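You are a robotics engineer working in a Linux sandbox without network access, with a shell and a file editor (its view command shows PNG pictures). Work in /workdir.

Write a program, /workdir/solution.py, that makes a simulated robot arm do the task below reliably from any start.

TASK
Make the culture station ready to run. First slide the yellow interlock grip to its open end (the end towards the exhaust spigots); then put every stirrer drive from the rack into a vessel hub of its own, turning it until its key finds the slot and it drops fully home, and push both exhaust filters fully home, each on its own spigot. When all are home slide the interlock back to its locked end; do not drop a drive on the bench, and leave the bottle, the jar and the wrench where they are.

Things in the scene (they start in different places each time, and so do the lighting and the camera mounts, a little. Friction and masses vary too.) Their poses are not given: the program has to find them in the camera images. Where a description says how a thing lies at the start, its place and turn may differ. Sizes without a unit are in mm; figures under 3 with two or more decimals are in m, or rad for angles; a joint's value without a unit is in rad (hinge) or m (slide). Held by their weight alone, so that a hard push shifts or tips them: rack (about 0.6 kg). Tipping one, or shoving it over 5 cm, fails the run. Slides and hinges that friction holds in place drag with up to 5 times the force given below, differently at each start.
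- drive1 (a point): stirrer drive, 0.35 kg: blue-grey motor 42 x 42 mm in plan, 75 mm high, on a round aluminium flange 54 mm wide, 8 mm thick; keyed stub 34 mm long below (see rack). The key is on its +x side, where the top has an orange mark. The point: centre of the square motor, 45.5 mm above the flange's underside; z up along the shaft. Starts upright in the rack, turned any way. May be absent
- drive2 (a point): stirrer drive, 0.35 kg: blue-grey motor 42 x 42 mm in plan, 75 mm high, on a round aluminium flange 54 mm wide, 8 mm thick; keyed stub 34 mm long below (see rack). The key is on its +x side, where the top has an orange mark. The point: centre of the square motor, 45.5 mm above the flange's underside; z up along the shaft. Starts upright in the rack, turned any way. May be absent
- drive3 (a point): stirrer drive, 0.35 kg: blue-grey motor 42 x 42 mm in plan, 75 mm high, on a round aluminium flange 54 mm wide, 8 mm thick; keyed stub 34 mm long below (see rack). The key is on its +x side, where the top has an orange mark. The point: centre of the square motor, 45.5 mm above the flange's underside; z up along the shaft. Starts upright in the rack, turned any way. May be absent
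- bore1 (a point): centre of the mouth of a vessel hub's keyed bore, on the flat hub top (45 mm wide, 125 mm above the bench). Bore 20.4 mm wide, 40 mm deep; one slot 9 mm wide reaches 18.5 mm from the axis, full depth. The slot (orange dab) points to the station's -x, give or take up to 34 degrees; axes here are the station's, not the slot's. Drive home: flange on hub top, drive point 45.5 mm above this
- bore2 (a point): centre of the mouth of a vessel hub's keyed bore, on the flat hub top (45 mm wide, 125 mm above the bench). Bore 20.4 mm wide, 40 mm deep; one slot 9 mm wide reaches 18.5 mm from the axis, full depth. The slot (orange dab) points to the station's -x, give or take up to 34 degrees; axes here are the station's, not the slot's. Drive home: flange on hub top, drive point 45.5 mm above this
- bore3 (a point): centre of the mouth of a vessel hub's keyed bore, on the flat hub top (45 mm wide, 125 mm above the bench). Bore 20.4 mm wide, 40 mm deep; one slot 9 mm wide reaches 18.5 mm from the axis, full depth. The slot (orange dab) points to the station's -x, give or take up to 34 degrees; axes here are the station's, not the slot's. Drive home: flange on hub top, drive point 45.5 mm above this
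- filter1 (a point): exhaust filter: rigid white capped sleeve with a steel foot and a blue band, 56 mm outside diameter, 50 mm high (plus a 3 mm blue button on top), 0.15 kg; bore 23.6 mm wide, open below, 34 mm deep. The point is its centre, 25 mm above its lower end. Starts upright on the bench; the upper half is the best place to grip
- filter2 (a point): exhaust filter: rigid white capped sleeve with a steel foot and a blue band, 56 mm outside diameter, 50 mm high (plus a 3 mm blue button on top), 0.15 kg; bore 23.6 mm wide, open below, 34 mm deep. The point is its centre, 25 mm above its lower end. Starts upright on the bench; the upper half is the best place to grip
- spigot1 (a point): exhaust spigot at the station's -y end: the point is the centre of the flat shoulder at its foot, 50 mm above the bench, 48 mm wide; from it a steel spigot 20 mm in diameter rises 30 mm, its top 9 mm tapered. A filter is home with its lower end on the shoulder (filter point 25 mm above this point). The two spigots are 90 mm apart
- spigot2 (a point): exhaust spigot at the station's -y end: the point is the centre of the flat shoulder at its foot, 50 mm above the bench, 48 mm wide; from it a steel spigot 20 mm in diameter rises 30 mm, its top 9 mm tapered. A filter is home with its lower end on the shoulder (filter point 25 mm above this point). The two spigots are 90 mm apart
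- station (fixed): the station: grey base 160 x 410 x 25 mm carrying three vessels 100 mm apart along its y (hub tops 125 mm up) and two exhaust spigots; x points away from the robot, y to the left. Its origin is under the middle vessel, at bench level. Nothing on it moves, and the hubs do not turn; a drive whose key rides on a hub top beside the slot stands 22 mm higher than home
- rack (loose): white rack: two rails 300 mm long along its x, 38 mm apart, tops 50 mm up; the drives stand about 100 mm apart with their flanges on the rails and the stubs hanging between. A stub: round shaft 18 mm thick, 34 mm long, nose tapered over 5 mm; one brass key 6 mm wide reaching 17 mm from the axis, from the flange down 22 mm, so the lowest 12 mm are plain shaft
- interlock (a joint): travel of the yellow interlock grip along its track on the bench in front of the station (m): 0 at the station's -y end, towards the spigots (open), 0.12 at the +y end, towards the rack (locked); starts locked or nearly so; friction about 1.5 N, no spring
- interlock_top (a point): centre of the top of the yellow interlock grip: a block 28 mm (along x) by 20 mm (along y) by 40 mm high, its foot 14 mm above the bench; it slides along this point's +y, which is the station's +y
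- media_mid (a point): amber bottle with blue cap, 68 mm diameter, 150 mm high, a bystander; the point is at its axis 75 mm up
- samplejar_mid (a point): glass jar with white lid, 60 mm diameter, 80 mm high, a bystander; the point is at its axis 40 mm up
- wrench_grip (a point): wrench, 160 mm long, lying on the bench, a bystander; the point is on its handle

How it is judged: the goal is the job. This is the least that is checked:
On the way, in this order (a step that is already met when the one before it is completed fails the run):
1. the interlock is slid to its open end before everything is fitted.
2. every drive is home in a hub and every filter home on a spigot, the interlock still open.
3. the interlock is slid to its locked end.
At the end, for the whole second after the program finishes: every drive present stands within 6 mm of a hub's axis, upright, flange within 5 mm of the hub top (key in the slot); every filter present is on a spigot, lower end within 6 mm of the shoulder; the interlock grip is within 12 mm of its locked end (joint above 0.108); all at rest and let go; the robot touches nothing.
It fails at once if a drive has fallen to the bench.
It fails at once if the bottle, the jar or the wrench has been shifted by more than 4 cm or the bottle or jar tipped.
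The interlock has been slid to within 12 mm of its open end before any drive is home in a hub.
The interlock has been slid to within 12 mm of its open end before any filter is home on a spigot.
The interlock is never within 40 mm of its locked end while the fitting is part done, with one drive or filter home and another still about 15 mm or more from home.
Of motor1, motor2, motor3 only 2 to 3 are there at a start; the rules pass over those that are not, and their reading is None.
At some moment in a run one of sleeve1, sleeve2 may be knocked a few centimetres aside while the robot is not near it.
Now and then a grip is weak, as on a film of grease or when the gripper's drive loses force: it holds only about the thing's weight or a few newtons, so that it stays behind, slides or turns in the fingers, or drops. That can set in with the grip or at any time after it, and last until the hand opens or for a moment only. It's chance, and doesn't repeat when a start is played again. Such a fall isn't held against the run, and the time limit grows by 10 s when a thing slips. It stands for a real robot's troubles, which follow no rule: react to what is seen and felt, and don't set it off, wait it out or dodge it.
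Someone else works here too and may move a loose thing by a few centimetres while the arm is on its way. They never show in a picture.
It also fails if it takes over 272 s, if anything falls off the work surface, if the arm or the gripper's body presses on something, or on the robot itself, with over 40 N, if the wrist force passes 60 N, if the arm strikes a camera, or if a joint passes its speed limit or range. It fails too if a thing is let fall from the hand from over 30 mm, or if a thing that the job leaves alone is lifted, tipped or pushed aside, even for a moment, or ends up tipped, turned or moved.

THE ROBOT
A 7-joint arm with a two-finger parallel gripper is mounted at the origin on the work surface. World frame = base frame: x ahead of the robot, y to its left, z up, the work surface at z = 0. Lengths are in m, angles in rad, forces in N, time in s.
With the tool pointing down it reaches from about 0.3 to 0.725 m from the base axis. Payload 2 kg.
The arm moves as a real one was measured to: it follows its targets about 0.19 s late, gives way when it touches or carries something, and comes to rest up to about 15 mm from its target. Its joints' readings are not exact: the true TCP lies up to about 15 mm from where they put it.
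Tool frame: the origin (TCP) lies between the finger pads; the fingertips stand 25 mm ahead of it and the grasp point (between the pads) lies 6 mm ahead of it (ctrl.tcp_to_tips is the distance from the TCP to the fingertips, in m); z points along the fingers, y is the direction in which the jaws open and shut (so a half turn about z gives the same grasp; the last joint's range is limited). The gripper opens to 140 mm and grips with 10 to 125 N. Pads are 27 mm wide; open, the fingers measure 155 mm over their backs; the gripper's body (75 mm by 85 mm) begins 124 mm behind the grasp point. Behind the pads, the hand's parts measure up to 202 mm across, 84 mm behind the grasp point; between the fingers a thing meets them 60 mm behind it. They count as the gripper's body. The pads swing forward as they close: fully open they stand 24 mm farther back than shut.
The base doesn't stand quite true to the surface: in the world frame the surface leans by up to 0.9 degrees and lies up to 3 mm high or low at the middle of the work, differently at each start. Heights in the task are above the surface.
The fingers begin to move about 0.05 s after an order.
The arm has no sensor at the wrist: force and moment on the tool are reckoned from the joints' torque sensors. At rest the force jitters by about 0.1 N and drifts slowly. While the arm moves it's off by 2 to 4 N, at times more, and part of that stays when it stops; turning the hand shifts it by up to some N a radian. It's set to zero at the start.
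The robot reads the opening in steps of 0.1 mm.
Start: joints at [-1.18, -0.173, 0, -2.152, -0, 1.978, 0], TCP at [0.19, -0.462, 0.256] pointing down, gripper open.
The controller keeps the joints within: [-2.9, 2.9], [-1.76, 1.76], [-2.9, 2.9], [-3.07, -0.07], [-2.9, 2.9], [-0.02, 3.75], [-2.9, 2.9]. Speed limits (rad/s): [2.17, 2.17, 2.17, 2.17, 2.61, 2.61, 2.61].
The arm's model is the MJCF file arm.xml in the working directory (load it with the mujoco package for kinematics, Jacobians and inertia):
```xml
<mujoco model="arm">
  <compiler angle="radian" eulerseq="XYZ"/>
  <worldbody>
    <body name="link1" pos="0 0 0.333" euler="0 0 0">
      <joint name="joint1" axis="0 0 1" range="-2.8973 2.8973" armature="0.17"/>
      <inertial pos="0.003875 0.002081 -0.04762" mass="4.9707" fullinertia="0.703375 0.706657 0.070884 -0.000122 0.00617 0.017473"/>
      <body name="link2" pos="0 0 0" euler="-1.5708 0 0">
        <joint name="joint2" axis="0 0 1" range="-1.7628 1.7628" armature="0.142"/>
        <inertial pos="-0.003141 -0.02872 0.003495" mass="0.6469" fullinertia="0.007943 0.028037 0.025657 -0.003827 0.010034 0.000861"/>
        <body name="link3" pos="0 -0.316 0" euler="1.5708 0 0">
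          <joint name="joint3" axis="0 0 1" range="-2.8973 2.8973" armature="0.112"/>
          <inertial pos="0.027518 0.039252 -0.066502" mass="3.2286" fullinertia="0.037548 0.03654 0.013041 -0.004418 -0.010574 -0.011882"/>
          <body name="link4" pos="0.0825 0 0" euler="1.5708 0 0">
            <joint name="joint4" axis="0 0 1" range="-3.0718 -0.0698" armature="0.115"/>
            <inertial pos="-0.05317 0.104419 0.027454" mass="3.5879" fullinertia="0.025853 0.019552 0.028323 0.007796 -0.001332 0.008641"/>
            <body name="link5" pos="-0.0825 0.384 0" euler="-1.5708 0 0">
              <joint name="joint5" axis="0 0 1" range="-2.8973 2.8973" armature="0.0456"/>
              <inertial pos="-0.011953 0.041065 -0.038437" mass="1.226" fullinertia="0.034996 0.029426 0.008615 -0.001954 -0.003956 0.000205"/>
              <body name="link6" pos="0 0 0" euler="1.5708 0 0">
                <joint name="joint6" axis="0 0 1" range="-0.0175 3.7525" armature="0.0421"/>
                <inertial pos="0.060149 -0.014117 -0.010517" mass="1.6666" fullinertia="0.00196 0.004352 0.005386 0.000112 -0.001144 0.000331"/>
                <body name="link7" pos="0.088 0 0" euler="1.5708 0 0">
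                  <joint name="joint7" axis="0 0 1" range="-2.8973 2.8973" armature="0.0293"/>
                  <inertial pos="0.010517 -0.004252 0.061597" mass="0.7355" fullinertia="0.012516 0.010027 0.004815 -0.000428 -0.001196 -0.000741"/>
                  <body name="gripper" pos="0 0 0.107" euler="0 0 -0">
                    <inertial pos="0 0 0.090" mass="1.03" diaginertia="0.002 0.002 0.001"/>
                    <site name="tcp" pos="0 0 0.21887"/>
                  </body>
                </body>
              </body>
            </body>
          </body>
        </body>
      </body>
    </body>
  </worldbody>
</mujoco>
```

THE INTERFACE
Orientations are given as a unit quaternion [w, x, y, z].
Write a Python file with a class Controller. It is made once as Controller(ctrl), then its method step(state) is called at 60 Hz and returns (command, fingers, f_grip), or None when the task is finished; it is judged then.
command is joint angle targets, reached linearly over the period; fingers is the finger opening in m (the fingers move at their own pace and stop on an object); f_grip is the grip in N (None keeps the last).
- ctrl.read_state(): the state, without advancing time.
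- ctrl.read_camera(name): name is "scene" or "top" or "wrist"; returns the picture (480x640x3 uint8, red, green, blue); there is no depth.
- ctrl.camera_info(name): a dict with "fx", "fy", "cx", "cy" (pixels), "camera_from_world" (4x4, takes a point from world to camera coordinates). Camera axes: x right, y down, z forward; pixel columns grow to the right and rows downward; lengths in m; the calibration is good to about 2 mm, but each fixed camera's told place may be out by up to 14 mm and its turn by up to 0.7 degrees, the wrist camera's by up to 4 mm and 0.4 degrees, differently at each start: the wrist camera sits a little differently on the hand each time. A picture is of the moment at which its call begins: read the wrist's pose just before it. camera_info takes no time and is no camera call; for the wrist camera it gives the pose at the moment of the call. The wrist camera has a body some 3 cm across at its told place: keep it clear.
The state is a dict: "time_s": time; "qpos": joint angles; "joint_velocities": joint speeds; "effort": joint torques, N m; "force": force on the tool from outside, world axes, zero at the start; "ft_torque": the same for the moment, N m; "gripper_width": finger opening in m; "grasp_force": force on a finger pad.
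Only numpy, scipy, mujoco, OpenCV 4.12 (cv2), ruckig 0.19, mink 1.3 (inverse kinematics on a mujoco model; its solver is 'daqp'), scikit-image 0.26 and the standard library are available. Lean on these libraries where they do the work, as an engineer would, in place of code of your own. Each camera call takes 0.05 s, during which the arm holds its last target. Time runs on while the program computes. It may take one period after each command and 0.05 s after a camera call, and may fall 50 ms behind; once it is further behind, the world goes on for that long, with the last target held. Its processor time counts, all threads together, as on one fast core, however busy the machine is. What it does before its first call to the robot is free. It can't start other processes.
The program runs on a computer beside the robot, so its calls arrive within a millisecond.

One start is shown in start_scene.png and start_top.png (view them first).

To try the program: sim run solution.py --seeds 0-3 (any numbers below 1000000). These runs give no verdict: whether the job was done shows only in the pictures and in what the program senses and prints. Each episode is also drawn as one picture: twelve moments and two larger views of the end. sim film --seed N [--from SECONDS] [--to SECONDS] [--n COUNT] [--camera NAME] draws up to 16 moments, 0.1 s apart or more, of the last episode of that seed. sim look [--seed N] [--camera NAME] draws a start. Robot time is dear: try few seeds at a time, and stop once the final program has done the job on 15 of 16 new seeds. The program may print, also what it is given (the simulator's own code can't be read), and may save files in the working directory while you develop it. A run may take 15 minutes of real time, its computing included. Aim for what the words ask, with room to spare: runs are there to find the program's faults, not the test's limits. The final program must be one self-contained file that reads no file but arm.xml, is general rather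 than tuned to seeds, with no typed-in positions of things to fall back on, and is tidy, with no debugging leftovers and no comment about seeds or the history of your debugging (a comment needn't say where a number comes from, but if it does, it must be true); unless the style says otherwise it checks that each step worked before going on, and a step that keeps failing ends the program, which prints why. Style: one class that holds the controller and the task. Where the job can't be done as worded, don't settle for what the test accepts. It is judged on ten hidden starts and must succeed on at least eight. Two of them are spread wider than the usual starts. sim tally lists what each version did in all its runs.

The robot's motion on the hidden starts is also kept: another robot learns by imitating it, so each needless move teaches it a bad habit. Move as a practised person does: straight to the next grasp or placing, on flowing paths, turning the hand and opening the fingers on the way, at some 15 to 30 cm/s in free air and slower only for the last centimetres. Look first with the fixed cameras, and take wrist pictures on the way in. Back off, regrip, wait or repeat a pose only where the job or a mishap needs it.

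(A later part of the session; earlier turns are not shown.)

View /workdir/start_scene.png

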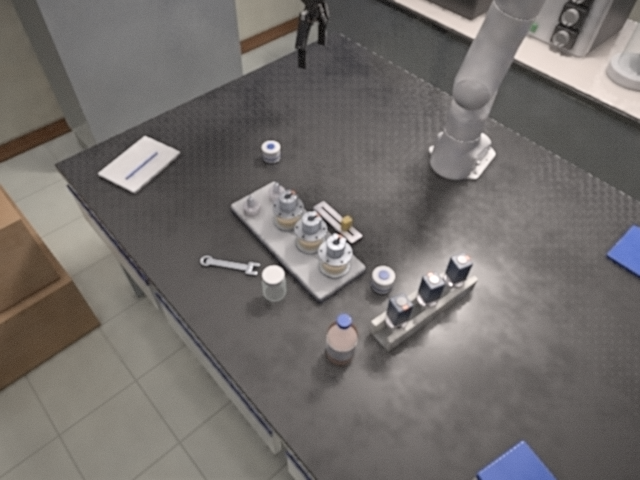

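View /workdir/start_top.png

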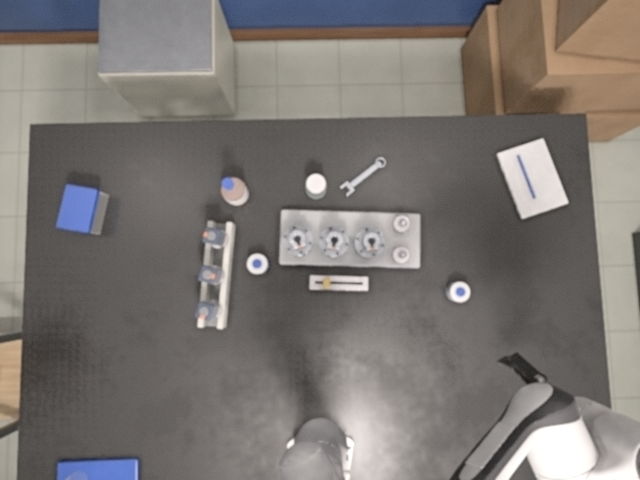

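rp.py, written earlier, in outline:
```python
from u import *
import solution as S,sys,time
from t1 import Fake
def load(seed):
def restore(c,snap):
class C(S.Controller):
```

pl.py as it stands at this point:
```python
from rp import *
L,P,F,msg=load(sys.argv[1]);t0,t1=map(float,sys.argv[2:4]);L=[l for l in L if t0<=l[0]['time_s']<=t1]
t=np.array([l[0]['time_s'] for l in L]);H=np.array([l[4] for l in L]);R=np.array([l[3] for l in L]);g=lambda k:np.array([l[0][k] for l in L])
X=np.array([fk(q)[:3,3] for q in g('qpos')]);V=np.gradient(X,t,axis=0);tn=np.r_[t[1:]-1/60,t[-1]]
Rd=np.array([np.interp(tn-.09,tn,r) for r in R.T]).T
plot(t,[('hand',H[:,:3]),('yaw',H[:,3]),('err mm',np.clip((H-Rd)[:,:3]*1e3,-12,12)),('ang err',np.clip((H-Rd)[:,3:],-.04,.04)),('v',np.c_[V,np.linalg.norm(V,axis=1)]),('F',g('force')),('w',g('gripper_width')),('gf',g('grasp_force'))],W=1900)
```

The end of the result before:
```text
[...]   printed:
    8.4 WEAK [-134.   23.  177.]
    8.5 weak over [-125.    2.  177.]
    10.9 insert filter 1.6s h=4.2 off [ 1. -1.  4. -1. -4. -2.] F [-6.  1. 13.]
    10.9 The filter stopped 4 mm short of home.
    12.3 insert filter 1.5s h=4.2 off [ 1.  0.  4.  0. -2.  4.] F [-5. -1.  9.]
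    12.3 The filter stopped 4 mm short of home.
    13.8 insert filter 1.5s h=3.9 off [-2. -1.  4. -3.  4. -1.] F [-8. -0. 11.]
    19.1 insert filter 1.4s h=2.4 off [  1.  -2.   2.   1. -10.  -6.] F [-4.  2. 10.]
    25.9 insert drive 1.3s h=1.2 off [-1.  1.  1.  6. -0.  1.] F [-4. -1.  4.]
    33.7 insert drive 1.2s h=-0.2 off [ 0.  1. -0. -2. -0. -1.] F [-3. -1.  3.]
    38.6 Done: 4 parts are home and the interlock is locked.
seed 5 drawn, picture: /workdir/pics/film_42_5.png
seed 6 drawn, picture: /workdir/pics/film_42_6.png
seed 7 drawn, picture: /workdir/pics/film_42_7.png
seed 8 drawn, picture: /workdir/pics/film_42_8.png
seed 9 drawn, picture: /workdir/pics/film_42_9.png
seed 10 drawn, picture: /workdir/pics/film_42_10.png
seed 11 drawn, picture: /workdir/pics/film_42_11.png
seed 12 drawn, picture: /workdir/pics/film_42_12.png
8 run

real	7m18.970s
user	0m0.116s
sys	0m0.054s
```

```bash
cd /workdir; export OMP_NUM_THREADS=1 OPENBLAS_NUM_THREADS=1; cat > w.py <<'E'
from rp import *
for sd,a,b in [(5,19.85,20.3),(11,6.9,7.3),(11,31.5,31.8),(12,8.3,8.6),(2,7.6,7.95)]:
    L=pickle.load(open(f'd/r{sd}.pkl','rb'))[0];print(sd,' '.join('%.2f:%.0f/%.1f'%(l[0]['time_s'],l[0]['grasp_force'],l[0]['gripper_width']*1e3) for l in L if a<l[0]['time_s']<b))
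for sd in range(13):
    P=pickle.load(open(f'd/r{sd}.pkl','rb'))[1]
    for e in (P[14][3],P[-1][3]):print(sd,*[(e[S.BLOCK[b]]*k).round(1) for b,k in(('joints',1e3),('mount',1e3),('lens',[1e3,1e3,1,1]),('latency',1e3))],(e[S.BLOCK['station']][[2,4,5]]*1e3).round(1))
E
python w.py; python rp.py 12 5 14; cp pics/a.png pics/c.png; python rp.py 6 26.5 33;python pl.py 6 27 34
```

View /workdir/pics/a.png

View /workdir/pics/b.png

```text
5 19.87:38/41.4 19.88:38/41.4 19.90:38/41.4 19.97:36/41.4 19.98:35/41.4 20.00:34/41.4 20.02:33/41.4 20.03:32/41.4 20.05:31/41.4 20.07:30/41.4 20.08:28/41.4 20.10:25/41.4 20.12:23/41.4 20.13:20/41.2 20.15:22/41.1 20.17:27/40.6 20.18:32/40.0 20.20:0/37.1 20.22:0/30.4 20.23:0/23.7 20.25:0/16.9 20.27:0/10.1 20.28:0/12.5
11 6.92:43/54.1 6.93:39/54.3 6.95:37/54.4 6.97:36/54.4 6.98:35/54.4 7.00:35/54.5 7.02:35/54.5 7.03:35/54.5 7.10:34/54.5 7.12:34/54.5 7.13:34/54.5 7.15:34/54.5 7.17:34/54.5 7.18:34/54.5 7.20:34/54.5 7.22:34/54.5 7.23:34/54.5 7.25:34/54.5 7.27:34/54.5 7.28:34/54.5
11 31.52:69/41.0 31.53:69/41.0 31.55:69/41.0 31.57:70/41.0 31.58:70/41.0 31.60:70/41.0 31.62:70/41.0 31.63:42/41.4 31.65:32/41.5 31.67:28/41.6 31.68:25/41.6 31.70:24/41.6 31.72:122/40.0 31.73:122/40.0 31.75:122/40.0 31.77:122/40.0 31.78:122/40.0
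12 8.32:70/53.3 8.33:70/53.3 8.35:70/53.3 8.37:70/53.3 8.38:70/53.3 8.40:70/53.3 8.42:70/53.3 8.43:39/54.3 8.45:22/54.9 8.47:16/55.2 8.48:13/55.3 8.50:12/55.3 8.52:11/55.3 8.53:71/52.5 8.55:84/52.3 8.57:84/52.3 8.58:84/52.3
2 7.61:70/40.7 7.62:70/40.7 7.64:69/40.7 7.66:69/40.7 7.67:49/41.1 7.69:28/41.5 7.71:18/41.6 7.72:15/41.6 7.74:13/41.8 7.76:12/41.8 7.78:12/41.8 7.79:11/41.8 7.81:10/41.8 7.83:9/41.8 7.84:9/41.8 7.91:6/41.6 7.92:6/41.6 7.94:6/41.6
0 [ -4.5   1.8   4.2  -4.3  23.5   5.5 -32.5] [-1.9 -3.1  1.3 -0.3  2.6  1.1] [-5.2 -3.4 -1.2  1.9] [0.9] [0.8 0.8 6.2]
0 [ -6.4   3.4   5.9  -3.5  22.7   2.1 -37.2] [-1.8 -2.4  2.   2.1  4.7  0.5] [-8.5 -1.4 -0.2  0.5] [0.1] [1.3 1.5 8.5]
1 [ -5.2   4.5  -1.3   3.7  20.6  -1.6 -30.5] [ 2.2 -1.  -0.6 -1.1  2.  -0.2] [ 0.2 -1.1 -0.4  1. ] [0.8] [ 0.1  6.9 -0.1]
1 [ -9.3   1.4   4.5  -3.5  21.5   2.8 -31.2] [ 2.5 -1.1  1.  -2.4  1.5  3.2] [-6.7  0.2 -0.2  0.5] [-0.4] [-0.5 11.5  0.4]
2 [ -3.5  -0.6  -9.2  -1.9  14.8  -1.  -33.1] [-0.6 -1.8 -1.3 -0.7  2.  -0.5] [ 0.2 -0.2  0.4  0.9] [-1.8] [-1.  -4.4 12.2]
2 [ -7.2  -1.2   5.1  -2.8  24.8  -3.1 -40.9] [ 0.5 -3.5 -0.5 -2.5 -4.2 -0.6] [-2.6 -1.8 -0.1 -0.1] [-3.8] [-0.6 -3.7 10. ]
3 [ -4.8   5.1  -2.5   4.2  22.2  -1.2 -37.3] [ 0.3 -0.7 -1.4 -0.5  5.2 -0.1] [1.5 5.2 2.1 1.7] [-0.3] [ -1.2 -15.8   5.6]
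3 [ -9.2   6.7   2.4   0.4  22.    0.6 -35.2] [ 0.1 -0.2  0.3  0.1  3.5  2. ] [-5.5  1.3  1.1 -0.3] [-0.1] [ -1.5 -15.9   3.4]
4 [ -4.9   1.3  -6.6   0.2  16.7   0.4 -29.9] [-0.6 -0.4 -0.   0.2  5.6  1. ] [-0.9  4.  -0.2  1. ] [-1.2] [ 0.4  2.3 -4.6]
4 [ -7.2   1.2  -0.8  -4.8  20.6   2.8 -31.9] [ 0.3  0.7  1.9 -0.3  1.2  1.9] [-7.8  0.9  0.4  0.3] [-0.3] [-1.   8.4 -4. ]
5 [ -4.3  -1.2  -3.1  -0.9  19.9  -1.4 -34.4] [-0.2 -1.3 -0.2 -1.5 -1.2 -1.1] [ 5.3  2.6  0.6 -0.5] [-0.8] [-2.8 -4.7  8.1]
5 [ -8.1   1.6   3.4  -3.5  20.9   3.  -38.8] [-0.4  2.   3.1  0.2 -0.1  1.2] [-7.1  1.   0.3 -0.4] [-0.7] [-2.9 -1.  11.8]
6 [  0.5  12.    0.4  12.7  11.    6.2 -31.2] [-3.8  0.1  0.1  1.4  9.   0.9] [15.7 -4.4 -2.6  6.4] [-0.8] [-2.1 -2.8 10.2]
6 [ -2.4   8.    2.4  -1.3  21.6   5.7 -32.8] [-1.7  0.3  3.5 -1.3  3.2 -4.3] [ 1.  -4.2 -0.3  5.1] [-0.6] [-3.3 11.6  3.5]
7 [ -6.4   6.3   5.1   2.7  18.3   1.3 -24.3] [ 0.8 -3.4 -0.1 -0.8  1.2  0.8] [-4.9  2.1 -0.4  2.4] [0.4] [-0.6 -5.9 10.7]
7 [ -7.2   4.9   4.1  -0.3  22.1   1.3 -31.4] [ 1.7 -0.7  2.2 -1.  -2.8  2.5] [-7.5  0.9 -0.4  0.8] [-0.3] [-0.3 -7.9 11.2]
8 [ -4.4   4.6   6.    2.7  22.6   3.2 -37.2] [ 1.3 -1.9 -0.5 -1.9 -0.7 -0. ] [ 4.5  3.4 -0.4  3.3] [-3.7] [-2.4  0.6 -5.5]
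8 [ -5.    0.6   4.8  -2.4  20.7   0.7 -37.4] [ 1.8 -1.6  2.5 -3.  -0.9 -0.6] [-2.3  0.7  0.4  1.2] [-3.9] [-1.9  3.3 -2.1]
9 [-10.1   0.8  10.3  -4.1  23.6  11.2 -35.3] [-2.2 -3.2  1.1 -0.5  1.4 -3.7] [-2.6 -0.1 -0.6  2.1] [-4.3] [-1.5  2.9 -0.9]
9 [-12.6  -0.8   7.9  -3.9  21.1   3.5 -34.8] [-2.  -2.   3.4 -1.6 -1.8 -4.1] [-6.2  1.1 -1.4 -0.2] [-4.2] [-1.6  4.3 -4.3]
10 [ -5.9   3.6   6.5  -3.7  22.7   5.1 -32.6] [ 1.5 -3.5 -3.  -0.8  3.4 -1.7] [ 1.4  4.9 -0.9  1.6] [0.] [-2.   6.5  3.2]
10 [ -7.    3.3   4.1  -5.8  22.5   5.8 -33.2] [ 1.8 -1.8 -0.6 -1.8  3.   1.7] [-5.9  1.8 -0.7  0.6] [0.1] [-1.6 11.2  4.7]
11 [  0.5  -1.3  -5.4   5.   10.4  -4.8 -23.6] [-1.8  0.1  0.3 -0.   2.9  2.6] [ 0.2 -1.3 -0.   2. ] [-8.7] [ -2.  -10.2  -1. ]
11 [ -0.   -0.    2.6  -0.7  18.7  -1.3 -31.9] [-0.3 -3.6 -0.  -3.2 -5.   0.5] [ 5.7  1.  -0.1  0.4] [-9.6] [ -4.9 -10.9  -7.7]
12 [ -0.2  -3.5  -8.1  -4.5   6.9   1.5 -17.7] [-0.9 -0.5  1.4 -0.9 -2.3  4.7] [ 3.7 -9.1 -4.2  2.5] [-0.3] [ -1.7 -12.5   1.5]
12 [ -4.6  10.3   0.3  -0.7  20.3   4.1 -34.1] [-0.1  0.1  3.6 -1.7  1.6 -2.9] [-5.4 -3.9 -1.2  1.7] [-0.2] [-2.6 -9.  -3.9]
5.15 35ms [('slots', 38, 1)] hand [-114.  -82.   55.   -2.   -1.   -2.] grip [-0.0795]
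5.67 49ms [('slots', 48, 1), ('part', 42, 1)] hand [-134.  -45.  123. -126.    2.    2.] part [-202.3  163.9   -0.1   -0. ]
6.20 55ms [('slots', 21, 1), ('part', 49, 1)] hand [-174.   92.  106. -434.    5.    3.] part [-202.5  164.5   -0.4   -1.3]
6.58 31ms [('slots', 1, 0), ('part', 44, 1)] hand [-201.  162.   92. -636.    3.   -2.] part [-202.5  164.2    0.1   -1.8]
7.57 27ms [('slots', 0, 0), ('held', 38, 1)] hand [-202.  165.   57. -648.   -1.    5.] held [  0.3  -0.  -39.   -0.   -8.3  -0.4]
8.08 38ms [('slots', 16, 1), ('held', 38, 1)] hand [-169.  113.  153. -689.   -2.    2.] held [  0.4  -0.  -39.   -0.1 -13.2  -0.8]
8.62 42ms [('slots', 82, 1), ('held', 38, 1)] hand [-117.  -19.  177. -744.    1.   -6.] held [  1.4  -0.  -46.6  -0.1 -16.9  -0.6]
9.15 47ms [('slots', 179, 1), ('held', 37, 1)] hand [ -60. -147.  174. -802.   11.    3.] held [  1.7   0.  -46.4  -0.1 -17.8  -1.2]
10.82 43ms [('slots', 111, 1), ('held', 38, 1)] hand [ -29. -195.  100. -846.   18.    0.] held [  1.5   0.  -45.9  -0.1 -20.2  -1.9]
12.30 40ms [('slots', 115, 1), ('held', 38, 1)] hand [ -29. -195.  100. -845.   21.    5.] held [  1.5   0.  -45.6  -0.2 -21.7  -1.9]
13.78 41ms [('slots', 114, 1), ('held', 38, 1)] hand [ -29. -195.   99. -848.   28.    1.] held [  1.5   0.  -45.3  -0.2 -23.4  -2. ]
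26.67 52ms [('slots', 18, 1), ('part', 40, 1)] hand [  -86.   228.   214. -1350.    -6.     2.] part [-121.9  350.9   49.7 1661.7]
27.10 33ms [('slots', 0, 0), ('part', 40, 1)] hand [ -112.   334.   192. -1435.    -3.     1.] part [-121.8  351.1   49.5 1656.8]
27.47 31ms [('slots', 0, 0), ('part', 47, 1)] hand [ -122.   351.   168. -1487.    -2.     0.] part [-121.8  351.1   49.5 1657.7]
28.43 27ms [('slots', 0, 0), ('held', 37, 1)] hand [ -121.   352.   124. -1485.     2.     2.] held [ -0.6  -0.  -58.4  -0.6  -0.2   0.3]
28.97 26ms [('slots', 0, 0), ('held', 37, 1)] hand [ -100.   312.   224. -1289.     2.     1.] held [ -1.   -0.  -58.5  -1.4   4.9   0.2]
29.50 37ms [('slots', 64, 1), ('held', 37, 1)] hand [ -61.  177.  245. -533.    2.    4.] held [ -1.3  -0.  -58.2  -1.1   7.4   0.2]
30.03 37ms [('slots', 122, 1), ('held', 38, 1)] hand [-19.  43. 241. 221. -11.   7.] held [ -0.9  -0.  -58.4  -0.8  10.4   0.3]
31.35 38ms [('slots', 109, 1), ('held', 37, 1)] hand [  2.   3. 219. 420. -22.   3.] held [ -0.5  -0.1 -58.4  -0.9  14.1   0.7]
32.57 36ms [('slots', 106, 1), ('held', 37, 1)] hand [  0.  -0. 186. 415. -13.  -1.] held [ -0.4  -0.  -58.5  -0.5  14.8   0.5]
```

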